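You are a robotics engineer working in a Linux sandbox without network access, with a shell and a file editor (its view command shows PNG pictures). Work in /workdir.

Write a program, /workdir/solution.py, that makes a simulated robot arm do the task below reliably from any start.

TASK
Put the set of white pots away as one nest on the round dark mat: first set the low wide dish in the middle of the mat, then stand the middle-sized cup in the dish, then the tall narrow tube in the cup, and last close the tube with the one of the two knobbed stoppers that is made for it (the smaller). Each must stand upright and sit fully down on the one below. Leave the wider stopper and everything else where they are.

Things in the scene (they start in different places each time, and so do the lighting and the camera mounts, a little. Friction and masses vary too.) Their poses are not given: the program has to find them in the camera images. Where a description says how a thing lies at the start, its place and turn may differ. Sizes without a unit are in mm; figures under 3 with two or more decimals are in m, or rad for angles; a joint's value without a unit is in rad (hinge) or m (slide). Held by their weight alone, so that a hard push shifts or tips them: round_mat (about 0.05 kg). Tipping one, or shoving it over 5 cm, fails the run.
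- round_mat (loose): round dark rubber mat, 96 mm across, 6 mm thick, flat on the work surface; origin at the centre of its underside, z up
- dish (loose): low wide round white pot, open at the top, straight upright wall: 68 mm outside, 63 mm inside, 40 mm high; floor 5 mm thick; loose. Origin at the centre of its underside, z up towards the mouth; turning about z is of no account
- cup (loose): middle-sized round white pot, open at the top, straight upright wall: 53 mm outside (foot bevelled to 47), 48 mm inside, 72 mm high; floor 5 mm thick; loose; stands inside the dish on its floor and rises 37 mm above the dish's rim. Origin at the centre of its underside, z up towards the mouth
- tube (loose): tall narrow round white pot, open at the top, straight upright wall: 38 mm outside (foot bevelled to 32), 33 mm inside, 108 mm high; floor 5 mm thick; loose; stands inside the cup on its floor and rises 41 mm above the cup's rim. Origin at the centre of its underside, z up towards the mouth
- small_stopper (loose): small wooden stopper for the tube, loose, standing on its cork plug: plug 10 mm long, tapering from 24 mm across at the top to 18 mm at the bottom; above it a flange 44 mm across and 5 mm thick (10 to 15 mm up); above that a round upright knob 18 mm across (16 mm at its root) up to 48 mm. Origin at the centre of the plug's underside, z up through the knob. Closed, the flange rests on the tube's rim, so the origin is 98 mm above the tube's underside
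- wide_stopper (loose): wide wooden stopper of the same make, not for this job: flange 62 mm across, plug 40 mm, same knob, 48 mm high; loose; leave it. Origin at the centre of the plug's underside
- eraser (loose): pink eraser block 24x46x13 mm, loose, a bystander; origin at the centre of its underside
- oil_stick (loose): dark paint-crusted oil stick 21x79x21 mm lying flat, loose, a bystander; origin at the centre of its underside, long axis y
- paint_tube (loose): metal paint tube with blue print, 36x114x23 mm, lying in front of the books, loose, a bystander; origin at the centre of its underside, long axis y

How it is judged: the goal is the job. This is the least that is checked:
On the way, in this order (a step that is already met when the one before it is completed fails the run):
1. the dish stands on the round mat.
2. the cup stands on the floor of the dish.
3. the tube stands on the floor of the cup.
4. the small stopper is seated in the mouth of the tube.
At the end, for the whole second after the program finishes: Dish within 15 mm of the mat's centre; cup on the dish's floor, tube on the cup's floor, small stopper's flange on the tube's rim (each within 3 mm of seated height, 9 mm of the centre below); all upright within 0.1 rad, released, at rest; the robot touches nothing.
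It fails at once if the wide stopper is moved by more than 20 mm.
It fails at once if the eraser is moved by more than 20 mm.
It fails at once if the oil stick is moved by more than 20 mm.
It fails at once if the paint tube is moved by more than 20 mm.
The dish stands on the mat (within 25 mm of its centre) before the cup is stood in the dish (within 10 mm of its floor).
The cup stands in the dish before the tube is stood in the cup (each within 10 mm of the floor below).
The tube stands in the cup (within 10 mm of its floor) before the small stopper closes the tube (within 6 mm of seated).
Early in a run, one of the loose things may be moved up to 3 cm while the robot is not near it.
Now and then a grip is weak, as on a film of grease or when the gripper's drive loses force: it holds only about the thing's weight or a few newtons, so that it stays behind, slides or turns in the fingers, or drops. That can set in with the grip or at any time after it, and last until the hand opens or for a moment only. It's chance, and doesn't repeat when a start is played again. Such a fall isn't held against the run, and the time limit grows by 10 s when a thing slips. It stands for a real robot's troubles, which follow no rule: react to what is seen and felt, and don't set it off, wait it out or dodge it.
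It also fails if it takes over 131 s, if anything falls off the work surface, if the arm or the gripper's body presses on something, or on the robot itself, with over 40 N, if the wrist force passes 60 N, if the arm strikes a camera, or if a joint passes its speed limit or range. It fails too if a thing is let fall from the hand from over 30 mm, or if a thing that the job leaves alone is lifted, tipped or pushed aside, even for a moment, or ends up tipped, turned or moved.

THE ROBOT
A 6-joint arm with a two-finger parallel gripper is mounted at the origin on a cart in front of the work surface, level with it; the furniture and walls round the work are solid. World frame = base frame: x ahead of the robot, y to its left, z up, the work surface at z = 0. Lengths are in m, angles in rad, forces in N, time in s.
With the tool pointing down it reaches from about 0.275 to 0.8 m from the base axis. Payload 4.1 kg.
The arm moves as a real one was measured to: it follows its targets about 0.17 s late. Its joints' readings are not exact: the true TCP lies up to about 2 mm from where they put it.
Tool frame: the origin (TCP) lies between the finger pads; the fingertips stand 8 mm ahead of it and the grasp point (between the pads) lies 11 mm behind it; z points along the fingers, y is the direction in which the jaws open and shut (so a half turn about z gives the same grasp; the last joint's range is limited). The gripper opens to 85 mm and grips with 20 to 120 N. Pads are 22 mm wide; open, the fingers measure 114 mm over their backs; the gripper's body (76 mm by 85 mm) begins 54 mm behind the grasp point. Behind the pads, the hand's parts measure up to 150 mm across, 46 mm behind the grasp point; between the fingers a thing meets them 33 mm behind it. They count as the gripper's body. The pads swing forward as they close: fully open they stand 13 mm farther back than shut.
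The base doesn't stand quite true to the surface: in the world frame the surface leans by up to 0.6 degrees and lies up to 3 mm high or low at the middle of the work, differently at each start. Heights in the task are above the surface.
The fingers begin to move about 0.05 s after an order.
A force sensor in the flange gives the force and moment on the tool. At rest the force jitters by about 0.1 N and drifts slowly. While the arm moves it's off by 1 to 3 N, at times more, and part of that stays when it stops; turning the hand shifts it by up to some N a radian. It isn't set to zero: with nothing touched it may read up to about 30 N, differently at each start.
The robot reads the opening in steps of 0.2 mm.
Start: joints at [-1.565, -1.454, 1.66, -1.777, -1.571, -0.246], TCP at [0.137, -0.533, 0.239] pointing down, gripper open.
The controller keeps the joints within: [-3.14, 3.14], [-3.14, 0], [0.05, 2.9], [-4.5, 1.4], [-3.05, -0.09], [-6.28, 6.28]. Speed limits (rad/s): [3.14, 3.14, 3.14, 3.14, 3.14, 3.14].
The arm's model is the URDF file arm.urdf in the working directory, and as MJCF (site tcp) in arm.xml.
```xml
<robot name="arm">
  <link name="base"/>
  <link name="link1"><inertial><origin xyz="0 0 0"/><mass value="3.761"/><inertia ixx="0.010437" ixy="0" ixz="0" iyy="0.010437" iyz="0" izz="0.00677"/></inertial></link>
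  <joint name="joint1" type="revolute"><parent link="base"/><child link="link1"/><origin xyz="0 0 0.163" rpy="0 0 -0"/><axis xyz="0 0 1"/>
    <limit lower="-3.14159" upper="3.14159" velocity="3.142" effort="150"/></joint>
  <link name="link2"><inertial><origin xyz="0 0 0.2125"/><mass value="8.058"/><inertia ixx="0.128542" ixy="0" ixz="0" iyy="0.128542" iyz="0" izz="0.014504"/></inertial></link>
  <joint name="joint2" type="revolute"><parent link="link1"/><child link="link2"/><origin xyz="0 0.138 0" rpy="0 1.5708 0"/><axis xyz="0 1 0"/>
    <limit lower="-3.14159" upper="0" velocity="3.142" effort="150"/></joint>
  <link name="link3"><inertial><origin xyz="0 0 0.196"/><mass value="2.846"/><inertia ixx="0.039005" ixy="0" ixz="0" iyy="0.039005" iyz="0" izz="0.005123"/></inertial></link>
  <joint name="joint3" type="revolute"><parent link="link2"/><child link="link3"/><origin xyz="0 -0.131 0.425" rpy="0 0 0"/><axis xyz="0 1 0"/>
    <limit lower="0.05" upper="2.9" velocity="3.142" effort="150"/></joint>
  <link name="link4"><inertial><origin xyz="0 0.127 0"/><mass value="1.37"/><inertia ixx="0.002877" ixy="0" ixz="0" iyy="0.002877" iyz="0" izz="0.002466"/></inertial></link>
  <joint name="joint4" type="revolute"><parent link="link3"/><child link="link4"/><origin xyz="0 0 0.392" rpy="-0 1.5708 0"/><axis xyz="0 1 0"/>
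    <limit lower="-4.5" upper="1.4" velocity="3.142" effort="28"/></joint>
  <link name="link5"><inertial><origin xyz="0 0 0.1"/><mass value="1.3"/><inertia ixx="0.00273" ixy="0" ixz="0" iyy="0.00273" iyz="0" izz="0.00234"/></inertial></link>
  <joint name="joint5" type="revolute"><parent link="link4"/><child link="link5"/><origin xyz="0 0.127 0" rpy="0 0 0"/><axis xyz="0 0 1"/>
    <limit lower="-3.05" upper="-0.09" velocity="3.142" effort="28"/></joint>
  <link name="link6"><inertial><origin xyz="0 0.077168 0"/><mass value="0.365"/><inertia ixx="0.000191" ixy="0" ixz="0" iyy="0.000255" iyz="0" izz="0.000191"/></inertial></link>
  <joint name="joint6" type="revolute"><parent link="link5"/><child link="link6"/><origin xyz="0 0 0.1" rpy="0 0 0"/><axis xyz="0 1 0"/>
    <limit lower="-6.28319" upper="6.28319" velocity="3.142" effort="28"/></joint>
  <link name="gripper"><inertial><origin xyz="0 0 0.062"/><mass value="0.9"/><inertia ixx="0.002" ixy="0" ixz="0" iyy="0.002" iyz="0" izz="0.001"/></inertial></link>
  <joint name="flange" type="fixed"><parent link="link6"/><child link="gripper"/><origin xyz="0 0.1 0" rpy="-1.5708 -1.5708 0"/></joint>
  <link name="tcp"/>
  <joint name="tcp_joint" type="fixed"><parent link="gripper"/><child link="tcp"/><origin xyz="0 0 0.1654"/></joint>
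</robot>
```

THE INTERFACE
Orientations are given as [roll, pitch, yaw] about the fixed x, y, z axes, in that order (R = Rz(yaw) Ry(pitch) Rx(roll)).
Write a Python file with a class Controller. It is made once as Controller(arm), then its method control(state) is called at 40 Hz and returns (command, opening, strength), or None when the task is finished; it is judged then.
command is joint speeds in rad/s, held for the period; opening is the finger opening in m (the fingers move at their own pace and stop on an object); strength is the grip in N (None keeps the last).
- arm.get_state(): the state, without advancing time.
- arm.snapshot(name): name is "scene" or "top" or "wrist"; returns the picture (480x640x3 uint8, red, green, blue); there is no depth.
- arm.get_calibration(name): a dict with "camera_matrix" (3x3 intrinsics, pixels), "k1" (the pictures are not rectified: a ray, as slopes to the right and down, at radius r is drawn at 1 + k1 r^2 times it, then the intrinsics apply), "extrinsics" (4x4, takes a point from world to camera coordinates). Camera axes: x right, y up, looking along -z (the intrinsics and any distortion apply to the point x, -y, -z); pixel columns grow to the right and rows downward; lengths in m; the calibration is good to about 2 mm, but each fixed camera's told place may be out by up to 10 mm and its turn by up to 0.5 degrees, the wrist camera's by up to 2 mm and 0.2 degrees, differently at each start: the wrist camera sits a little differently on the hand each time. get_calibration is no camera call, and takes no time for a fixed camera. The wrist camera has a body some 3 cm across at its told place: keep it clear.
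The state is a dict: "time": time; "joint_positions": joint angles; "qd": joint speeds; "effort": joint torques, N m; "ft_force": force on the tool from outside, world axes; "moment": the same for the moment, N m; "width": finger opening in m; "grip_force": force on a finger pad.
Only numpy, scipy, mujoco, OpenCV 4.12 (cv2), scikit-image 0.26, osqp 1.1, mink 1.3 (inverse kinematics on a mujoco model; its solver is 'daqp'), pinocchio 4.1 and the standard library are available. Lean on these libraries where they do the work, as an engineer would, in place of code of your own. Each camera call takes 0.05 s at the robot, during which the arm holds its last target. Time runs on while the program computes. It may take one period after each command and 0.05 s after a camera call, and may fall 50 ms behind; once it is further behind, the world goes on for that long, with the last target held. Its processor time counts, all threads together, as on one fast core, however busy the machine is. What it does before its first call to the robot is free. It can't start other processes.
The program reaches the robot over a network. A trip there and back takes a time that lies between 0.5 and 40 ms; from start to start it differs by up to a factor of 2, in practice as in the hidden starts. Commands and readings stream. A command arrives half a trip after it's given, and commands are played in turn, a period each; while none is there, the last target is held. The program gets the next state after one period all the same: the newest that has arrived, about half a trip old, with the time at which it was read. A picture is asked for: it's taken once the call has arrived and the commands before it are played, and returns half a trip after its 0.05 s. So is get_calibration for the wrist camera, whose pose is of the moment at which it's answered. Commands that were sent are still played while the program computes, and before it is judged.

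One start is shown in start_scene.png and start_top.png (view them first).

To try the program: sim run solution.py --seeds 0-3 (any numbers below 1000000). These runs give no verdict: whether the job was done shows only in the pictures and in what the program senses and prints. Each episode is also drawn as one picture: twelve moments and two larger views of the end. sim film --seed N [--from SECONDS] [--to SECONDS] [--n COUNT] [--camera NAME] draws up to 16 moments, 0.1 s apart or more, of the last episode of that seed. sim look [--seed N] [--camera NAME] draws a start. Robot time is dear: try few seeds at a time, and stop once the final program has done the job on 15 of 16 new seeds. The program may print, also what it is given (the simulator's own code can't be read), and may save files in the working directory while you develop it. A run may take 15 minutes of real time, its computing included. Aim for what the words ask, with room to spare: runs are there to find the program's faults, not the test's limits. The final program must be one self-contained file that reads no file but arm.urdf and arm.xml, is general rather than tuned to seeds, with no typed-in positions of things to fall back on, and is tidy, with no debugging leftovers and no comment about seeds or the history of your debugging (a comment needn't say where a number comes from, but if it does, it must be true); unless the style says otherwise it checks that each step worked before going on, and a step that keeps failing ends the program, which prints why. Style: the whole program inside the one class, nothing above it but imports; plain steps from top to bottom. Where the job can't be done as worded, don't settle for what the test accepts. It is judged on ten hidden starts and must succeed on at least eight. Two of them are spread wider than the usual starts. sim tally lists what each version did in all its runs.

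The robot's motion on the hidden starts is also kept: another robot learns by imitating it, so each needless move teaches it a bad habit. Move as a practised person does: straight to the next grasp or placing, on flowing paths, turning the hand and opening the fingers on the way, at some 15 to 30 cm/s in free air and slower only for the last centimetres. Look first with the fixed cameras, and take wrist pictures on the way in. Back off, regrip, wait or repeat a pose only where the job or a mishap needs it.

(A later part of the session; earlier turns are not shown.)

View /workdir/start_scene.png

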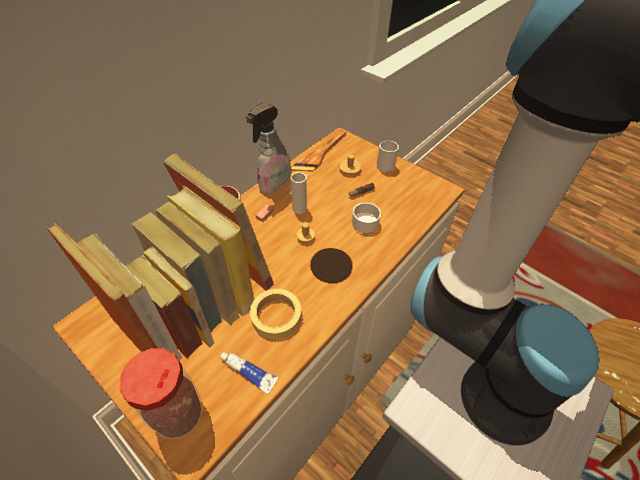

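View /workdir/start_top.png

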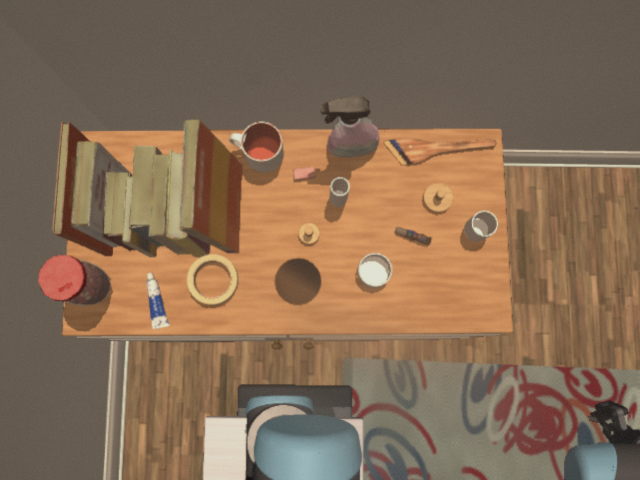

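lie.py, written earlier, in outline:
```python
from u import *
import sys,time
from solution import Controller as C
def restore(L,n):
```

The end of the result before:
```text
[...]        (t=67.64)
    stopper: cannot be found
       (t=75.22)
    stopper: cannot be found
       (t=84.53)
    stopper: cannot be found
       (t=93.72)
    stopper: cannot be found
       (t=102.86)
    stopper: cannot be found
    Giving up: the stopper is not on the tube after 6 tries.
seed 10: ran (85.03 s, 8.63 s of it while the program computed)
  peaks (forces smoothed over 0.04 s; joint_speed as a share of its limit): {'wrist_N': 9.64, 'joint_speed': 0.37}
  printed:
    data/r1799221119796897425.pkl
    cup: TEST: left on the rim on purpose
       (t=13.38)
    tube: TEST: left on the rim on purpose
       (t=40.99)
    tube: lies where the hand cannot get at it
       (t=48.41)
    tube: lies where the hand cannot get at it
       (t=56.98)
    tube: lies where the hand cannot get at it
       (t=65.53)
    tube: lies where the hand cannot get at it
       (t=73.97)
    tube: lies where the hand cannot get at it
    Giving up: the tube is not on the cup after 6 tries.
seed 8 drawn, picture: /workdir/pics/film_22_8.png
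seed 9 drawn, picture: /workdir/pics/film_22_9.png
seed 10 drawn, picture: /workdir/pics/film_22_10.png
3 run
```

```bash
cd /workdir; python lie.py data/r1799221119761409440.pkl data/r1799221119759829075.pkl data/r1799221119796897425.pkl;  python -c "
import cv2,numpy as np
cv2.imwrite('m2.png',np.vstack([cv2.imread(f'pics/film_22_{i}.png')[675:] for i in (8,9,10)]))"
```

View /workdir/b.png

View /workdir/m2.png

```text
cup [ 0.492  -0.044   0.0269  1.572   1.571 ] [ 0.4929 -0.0444  0.0269  1.5589  1.571 ] 0.24272337106086894 2.0
    (array([ 0.493 , -0.0294,  0.0269, -1.5827, -0.    ]), array([ 0.456 , -0.056 ,  0.0008]), np.float64(-1.0590557989626808), False)
cup [ 0.456  -0.056   0.027   2.0825  1.571 ] [ 0.4571 -0.0558  0.0267  2.0836  1.571 ] 0.26336815857885054 0.73
    (array([ 0.4498, -0.0427,  0.0267, -1.058 , -0.7854]), array([ 0.456 , -0.032 ,  0.0008]), np.float64(-1.057962006040745), True)
tube [ 0.548  -0.124   0.0195  0.786   1.571 ] [ 0.5479 -0.1216  0.0171  0.738   1.571 ] 0.19932238267359415 2.42
    (array([ 0.5709, -0.1007,  0.0171, -2.4036, -0.6545]), array([ 0.528 , -0.08  ,  0.0008]), np.float64(-2.4035981311690064), True)
stopper [ 0.54   -0.088   0.0178  1.048   1.94  ] [ 0.5379 -0.0858  0.0156  1.0897  1.94  ] 0.09014982760814108 1.35
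    (None, None, None, False)
cup [ 0.572  -0.16    0.0271  1.572   1.571 ] [ 0.5725 -0.158   0.0252  1.7005  1.571 ] 0.25045874491164666 0.88
    (array([ 0.5706, -0.1431,  0.0252, -1.4411, -0.5236]), array([ 0.552 , -0.128 ,  0.0007]), np.float64(-0.9175347848589198), True)
tube [ 0.496  -0.344   0.0201  0.524   1.571 ] [ 0.4975 -0.3415  0.018  -2.6887  1.571 ] 0.2984200099820283 2.44
    (array([ 0.4696, -0.3551,  0.018 , -2.6887,  0.7854]), array([ 0.48  , -0.344 ,  0.0013]), np.float64(-2.688662719156284), True)
stopper [ 0.628  -0.348   0.0181  3.144   1.94  ] [ 0.626  -0.3456  0.0435 -2.992   1.1828] 0.03170862725155351 3.4
stopper [ 0.5877 -0.2921  0.0251 -1.319   0.    ] [ 0.5876 -0.2843  0.1237  1.9676  0.2668] 0.017793344619342257 3.3
stopper [ 0.5877 -0.2921  0.0251 -1.319   0.    ] [ 0.5851 -0.2871  0.1288  1.6456  1.6952] 0.016551663724702313 3.09
stopper [ 0.5877 -0.2921  0.0251 -1.319   0.    ] [ 0.6169 -0.3031  0.0502 -2.7891  1.7545] 0.01785004135902847 3.21
stopper [ 0.5877 -0.2921  0.0251 -1.319   0.    ] [ 0.6169 -0.301   0.0463 -2.7815  1.7541] 0.017815292812848958 3.25
cup [ 0.5    -0.064   0.0281  0.524   1.571 ] [ 0.5035 -0.0635  0.027  -2.6088  1.571 ] 0.21645621692297373 2.26
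    (array([ 0.4906, -0.0711,  0.027 , -2.6088,  0.9163]), array([ 0.456 , -0.104 ,  0.0015]), np.float64(-2.608812927484841), True)
tube [ 0.664  -0.14    0.0199  4.454   1.571 ] [ 0.6657 -0.1388  0.0172  4.4785  1.5706] 0.32605195411881865 2.35
    (None, None, None, False)
tube [ 0.664  -0.14    0.0195  4.454   1.571 ] [ 0.6658 -0.1384  0.0163  4.4792  1.5706] 0.3281500637828136 2.31
    (None, None, None, False)
tube [ 0.664  -0.14    0.0195  4.454   1.571 ] [ 0.6658 -0.1385  0.0165  4.4795  1.5706] 0.3282263669086188 2.14
    (None, None, None, False)
tube [ 0.664  -0.14    0.0194  4.454   1.571 ] [ 0.6658 -0.1385  0.0167  4.4796  1.5706] 0.3292504204205824 2.12
    (None, None, None, False)
tube [ 0.664  -0.14    0.0195  4.454   1.571 ] [ 0.6658 -0.1385  0.0164 -1.8012  1.571 ] 0.32771626138661547 2.11
    (None, None, None, False)
```

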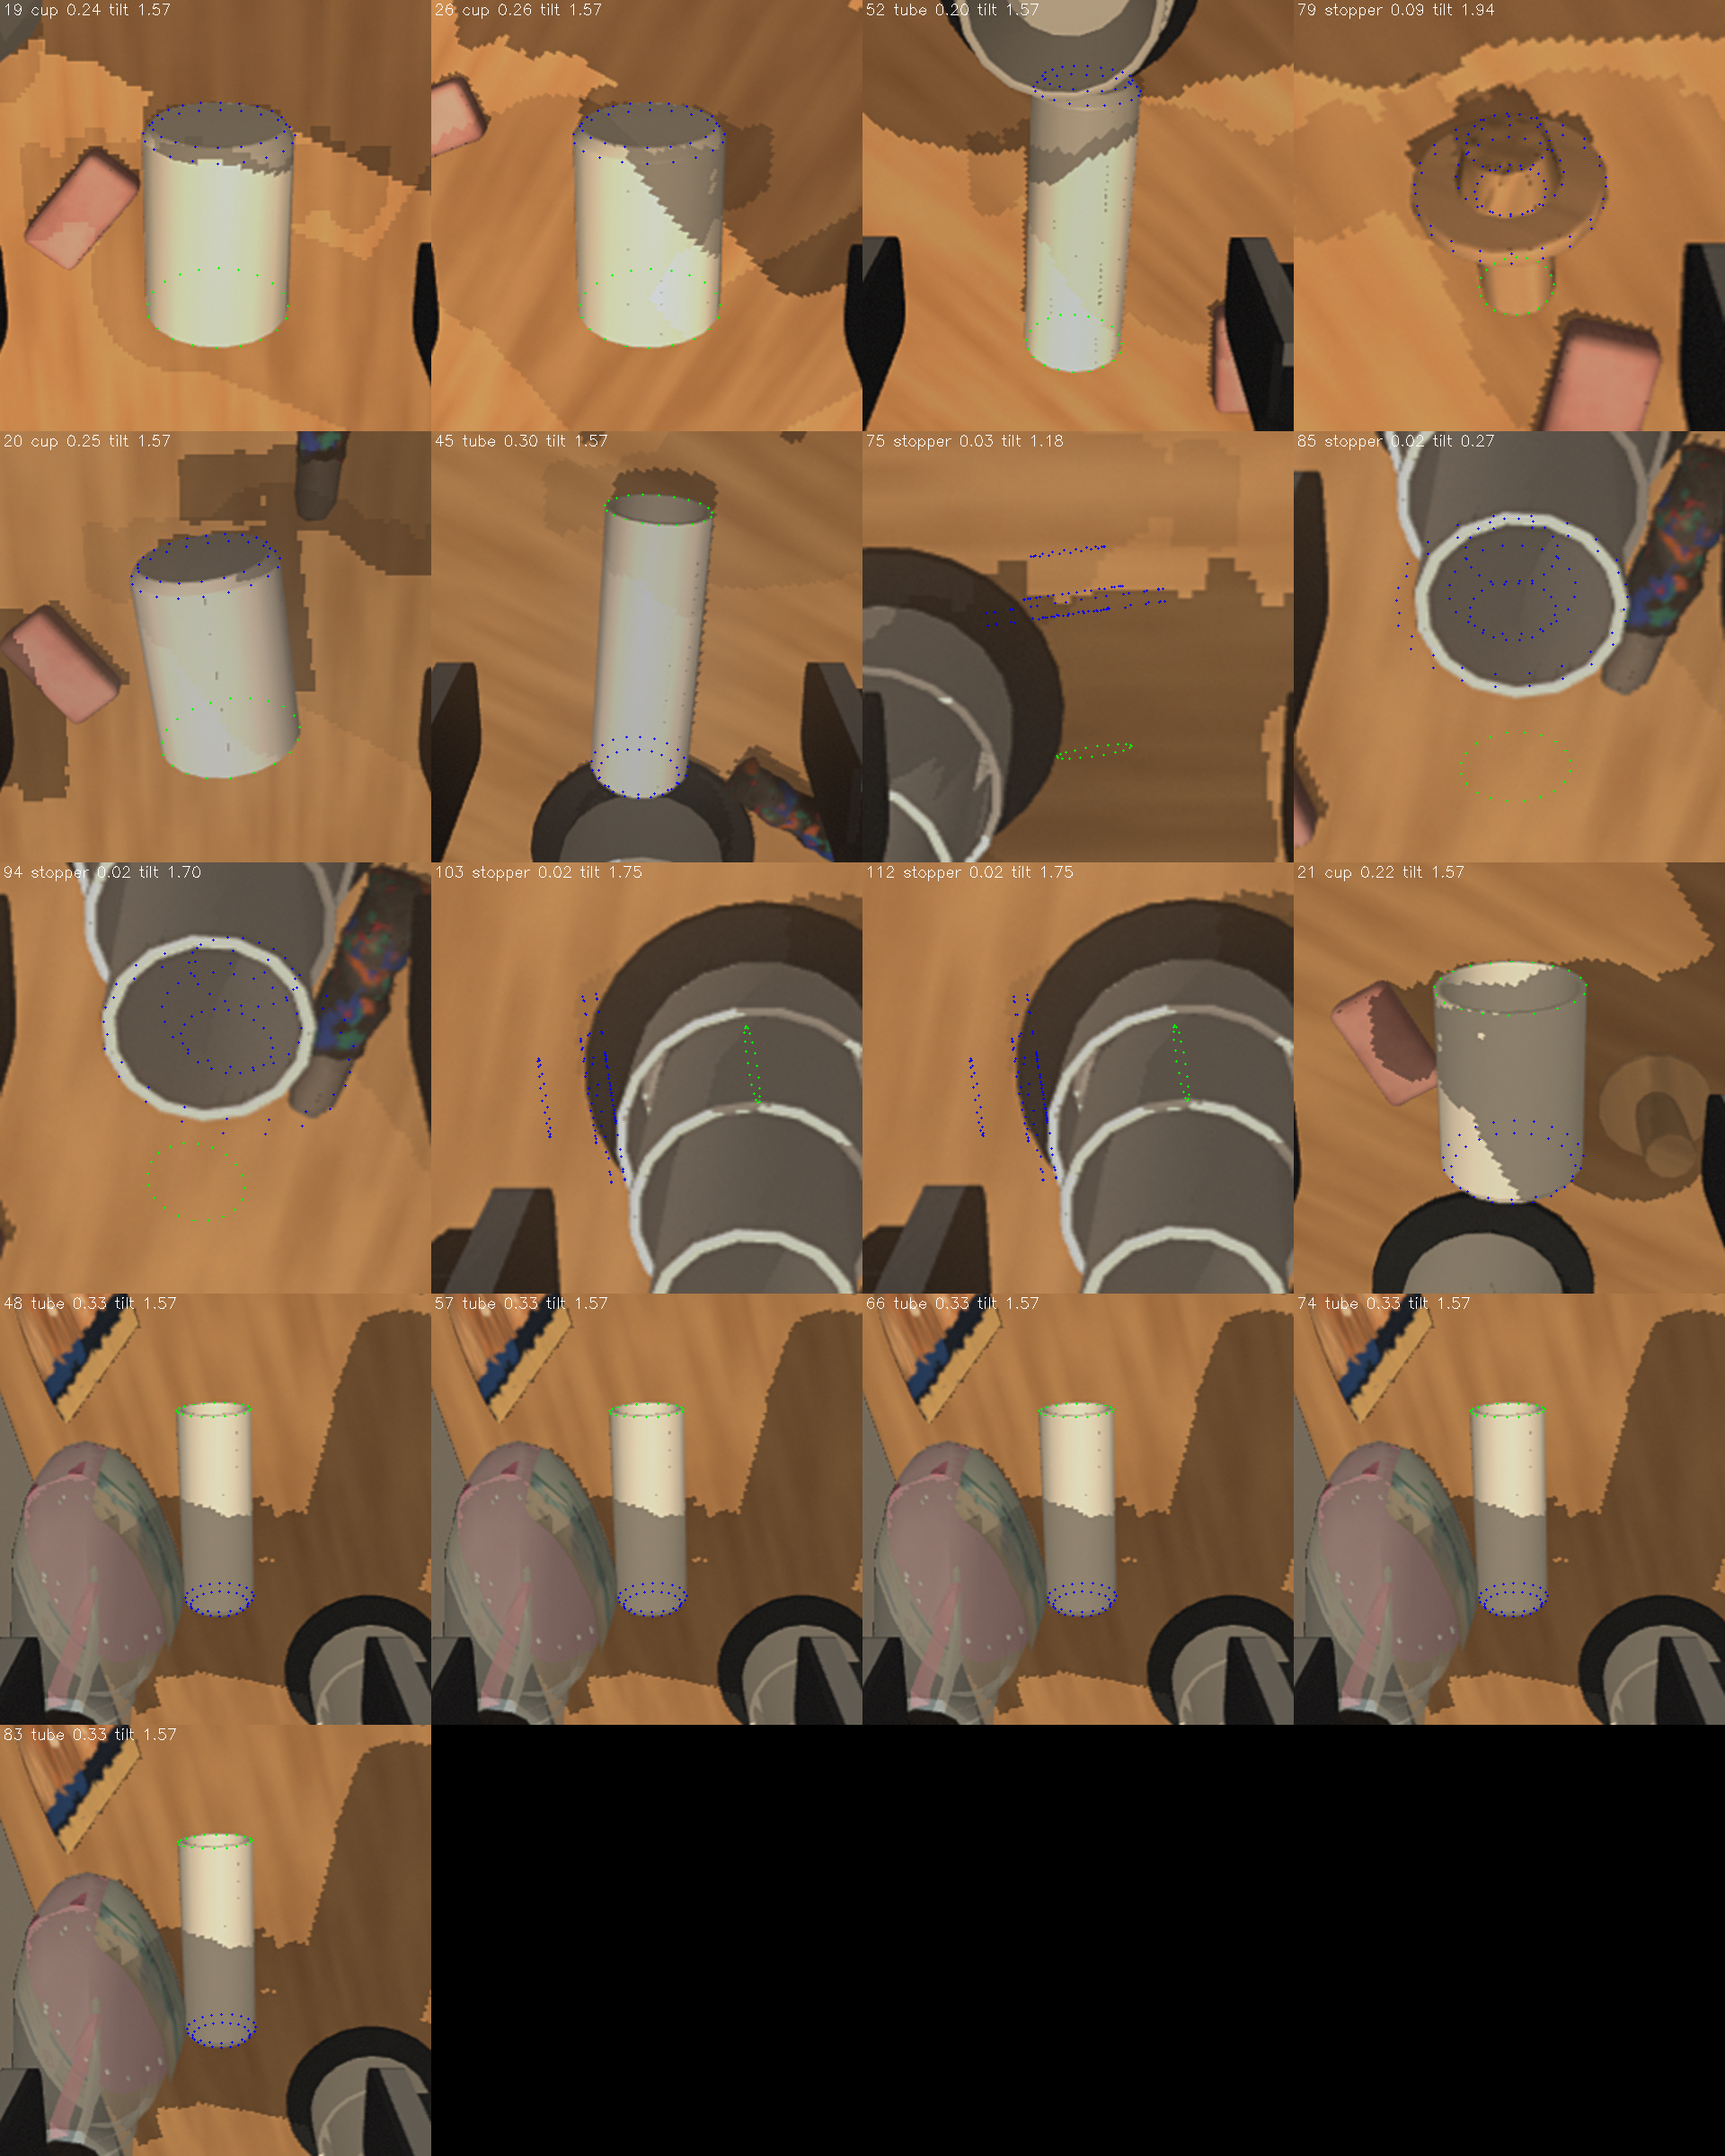

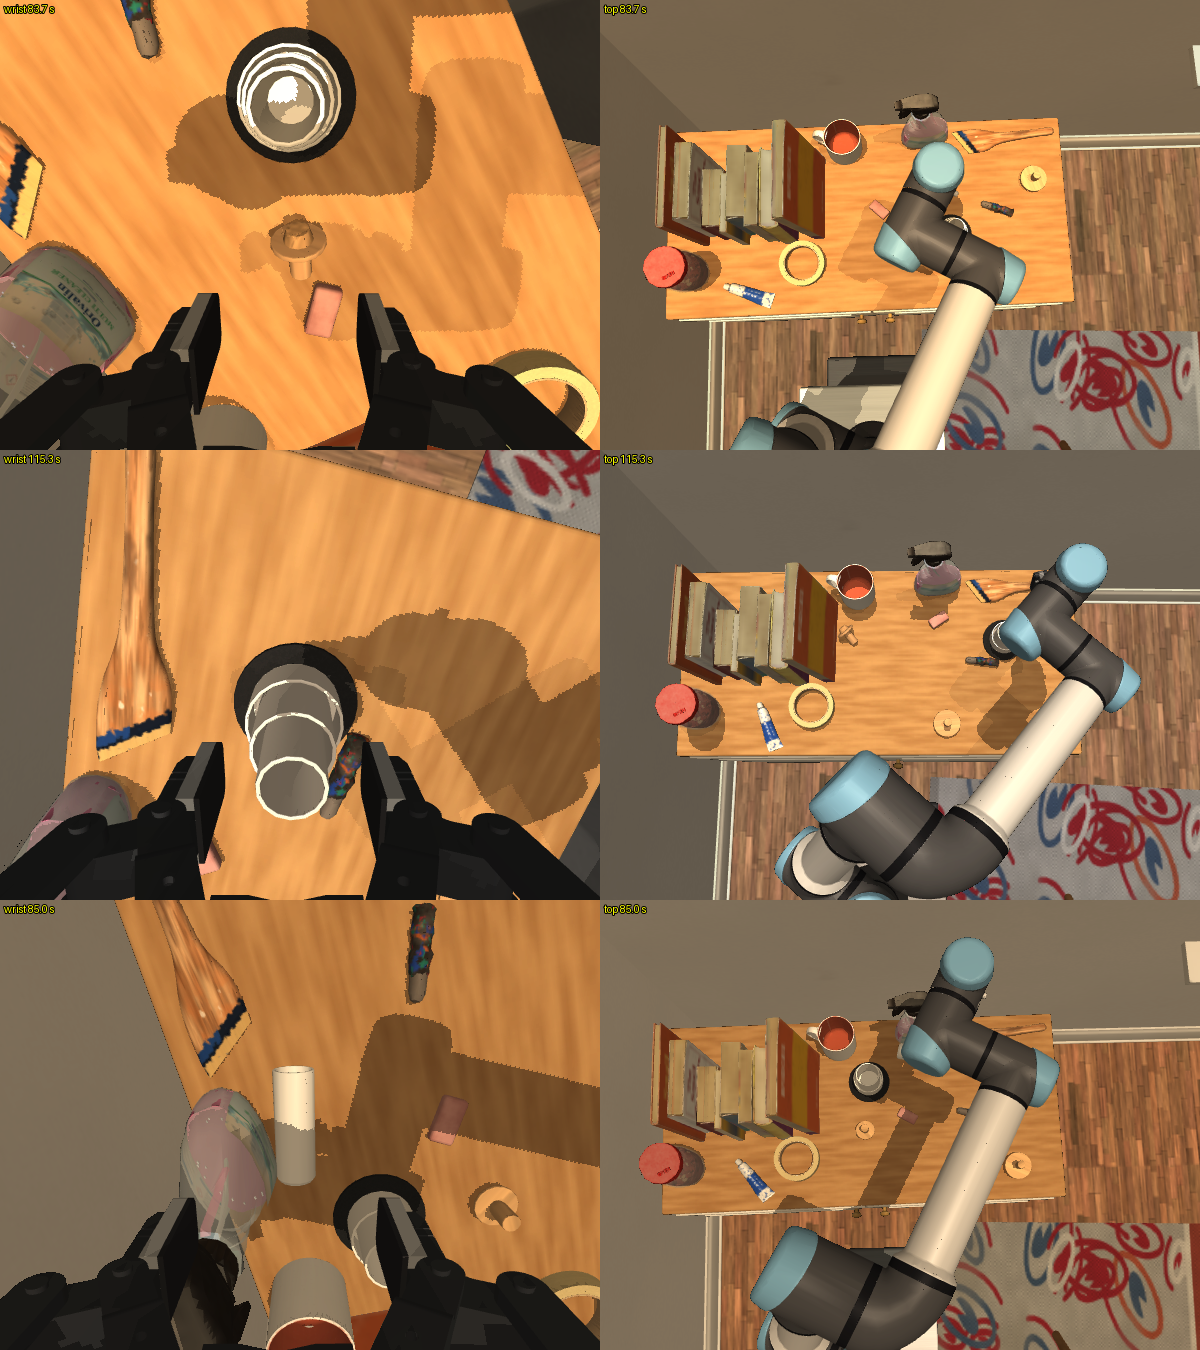

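```bash
cd /workdir; cat > t.py <<'E'
from lie import *
s=C(None);R={'stopper':[],'pot':[]}
for f in sorted(glob.glob('data/r*'))[6:]:
  L=load(f)
  for n in L['notes']:
    if n['kind']=='locate' and n['res'][1]>.62 and n['res'][2]>.45 and n['name']!='mat':
        v=dict(L['cal']['wrist'],extrinsics=n['ext'],image=L['pics'][n['pic']]['im'],sight=np.unpackbits(n['sight']).reshape(480,640))
        c,sg=s.sample(v,(n['res'][0]+(0,0,s.EDGE[n['name']])+.7*s.RADIUS[n['name']]*s.circle(24))[None]);c=(c[sg]+1)/s.wood_colour(v)
        R['stopper' if 'stop' in n['name'] else 'pot'].append(np.median(c[:,2]/c[:,0]))
print(np.sort(R['stopper'])[-12:],np.sort(R['pot'])[:12])
ims=[]
for f in sorted(glob.glob('data/r*'))[10:]:
  L=load(f)
  for n in [n for n in L['notes'] if n['kind']=='search' and n['name']=='stopper'][:1]:
    s,v=restore(L,n); print(f,n['res'])
    d=abs(cv2.GaussianBlur(v['image']/s.wood_colour(v)-s.first_view['image']/s.wood_colour(s.first_view),(0,0),1.5)).max(2)
    ims.append(np.hstack([cv2.resize(x[110:340,220:530],None,fx=2.5,fy=2.5,interpolation=cv2.INTER_CUBIC) for x in (v['image'][...,::-1],np.dstack([np.clip(d*1200,0,255)]*2+[255*(d>.06)]).astype(np.uint8))]))
cv2.imwrite('b.png',np.vstack(ims))
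L=load('data/r1799221119761409440.pkl');n=[n for n in L['notes'] if n['kind']=='fit'][-1];s,v=restore(L,n);lie=n['res'][0]
for g,l in s.side_grasps('stopper',lie): print(g,l,s.room(g[None],s.body()),s.arm_clear(g))
print(s.plan_righting('stopper',lie))
E
python t.py
```

View /workdir/b.png

```text
[1.3148 1.3524 1.3525 1.3529 1.3531 1.3953 1.3978 1.4041 1.4041 1.4041
 1.4041 1.8981] [1.0478 1.0556 1.1037 1.1635 1.1685 1.1795 1.2605 1.2704 1.3639 1.3689
 1.4027 1.4047]
data/r1799218793401563119.pkl [ 0.492  -0.208   0.0283  0.      0.    ]
data/r1799218793515962976.pkl [0.448  0.052  0.0264 0.     0.    ]
data/r1799221119759829075.pkl [ 0.628  -0.348   0.0181  3.144   1.94  ]
data/r1799221119761409440.pkl [ 0.54   -0.088   0.0178  1.048   1.94  ]
[ 0.5418 -0.0784  0.0162 -2.0519 -0.3927] 1.5473009183012758 [0.02] True
[ 0.5418 -0.0784  0.0162  1.0897  0.3927] -1.5473009183012758 [0.02] True
[ 0.5418 -0.0784  0.0151 -2.0519 -0.2618] 1.6782006122008506 [0.02] True
[ 0.5418 -0.0784  0.0151  1.0897  0.2618] -1.6782006122008506 [0.02] True
[ 0.5418 -0.0784  0.0139 -2.0519 -0.1309] 1.8091003061004252 [0.02] True
[ 0.5418 -0.0784  0.0139  1.0897  0.1309] -1.8091003061004252 [0.02] True
[ 0.5418 -0.0784  0.0125  1.0897  0.    ] -1.94 [0.02] True
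[ 0.5418 -0.0784  0.0125 -2.0519 -0.    ] 1.94 [0.004] True
[ 0.5418 -0.0784  0.0139  1.0897 -0.1309] -2.0708996938995745 [0.02] True
[ 0.5418 -0.0784  0.0151  1.0897 -0.2618] -2.2017993877991495 [0.02] True
[ 0.5418 -0.0784  0.0162  1.0897 -0.3927] -2.332699081698724 [0.02] True
[ 0.5418 -0.0784  0.017   1.0897 -0.5236] -2.4635987755982987 [0.] True
(array([ 0.5418, -0.0784,  0.0125,  1.0897,  0.    ]), array([ 0.528 , -0.08  ,  0.0009]), np.float64(2.136892870479058), False)
```

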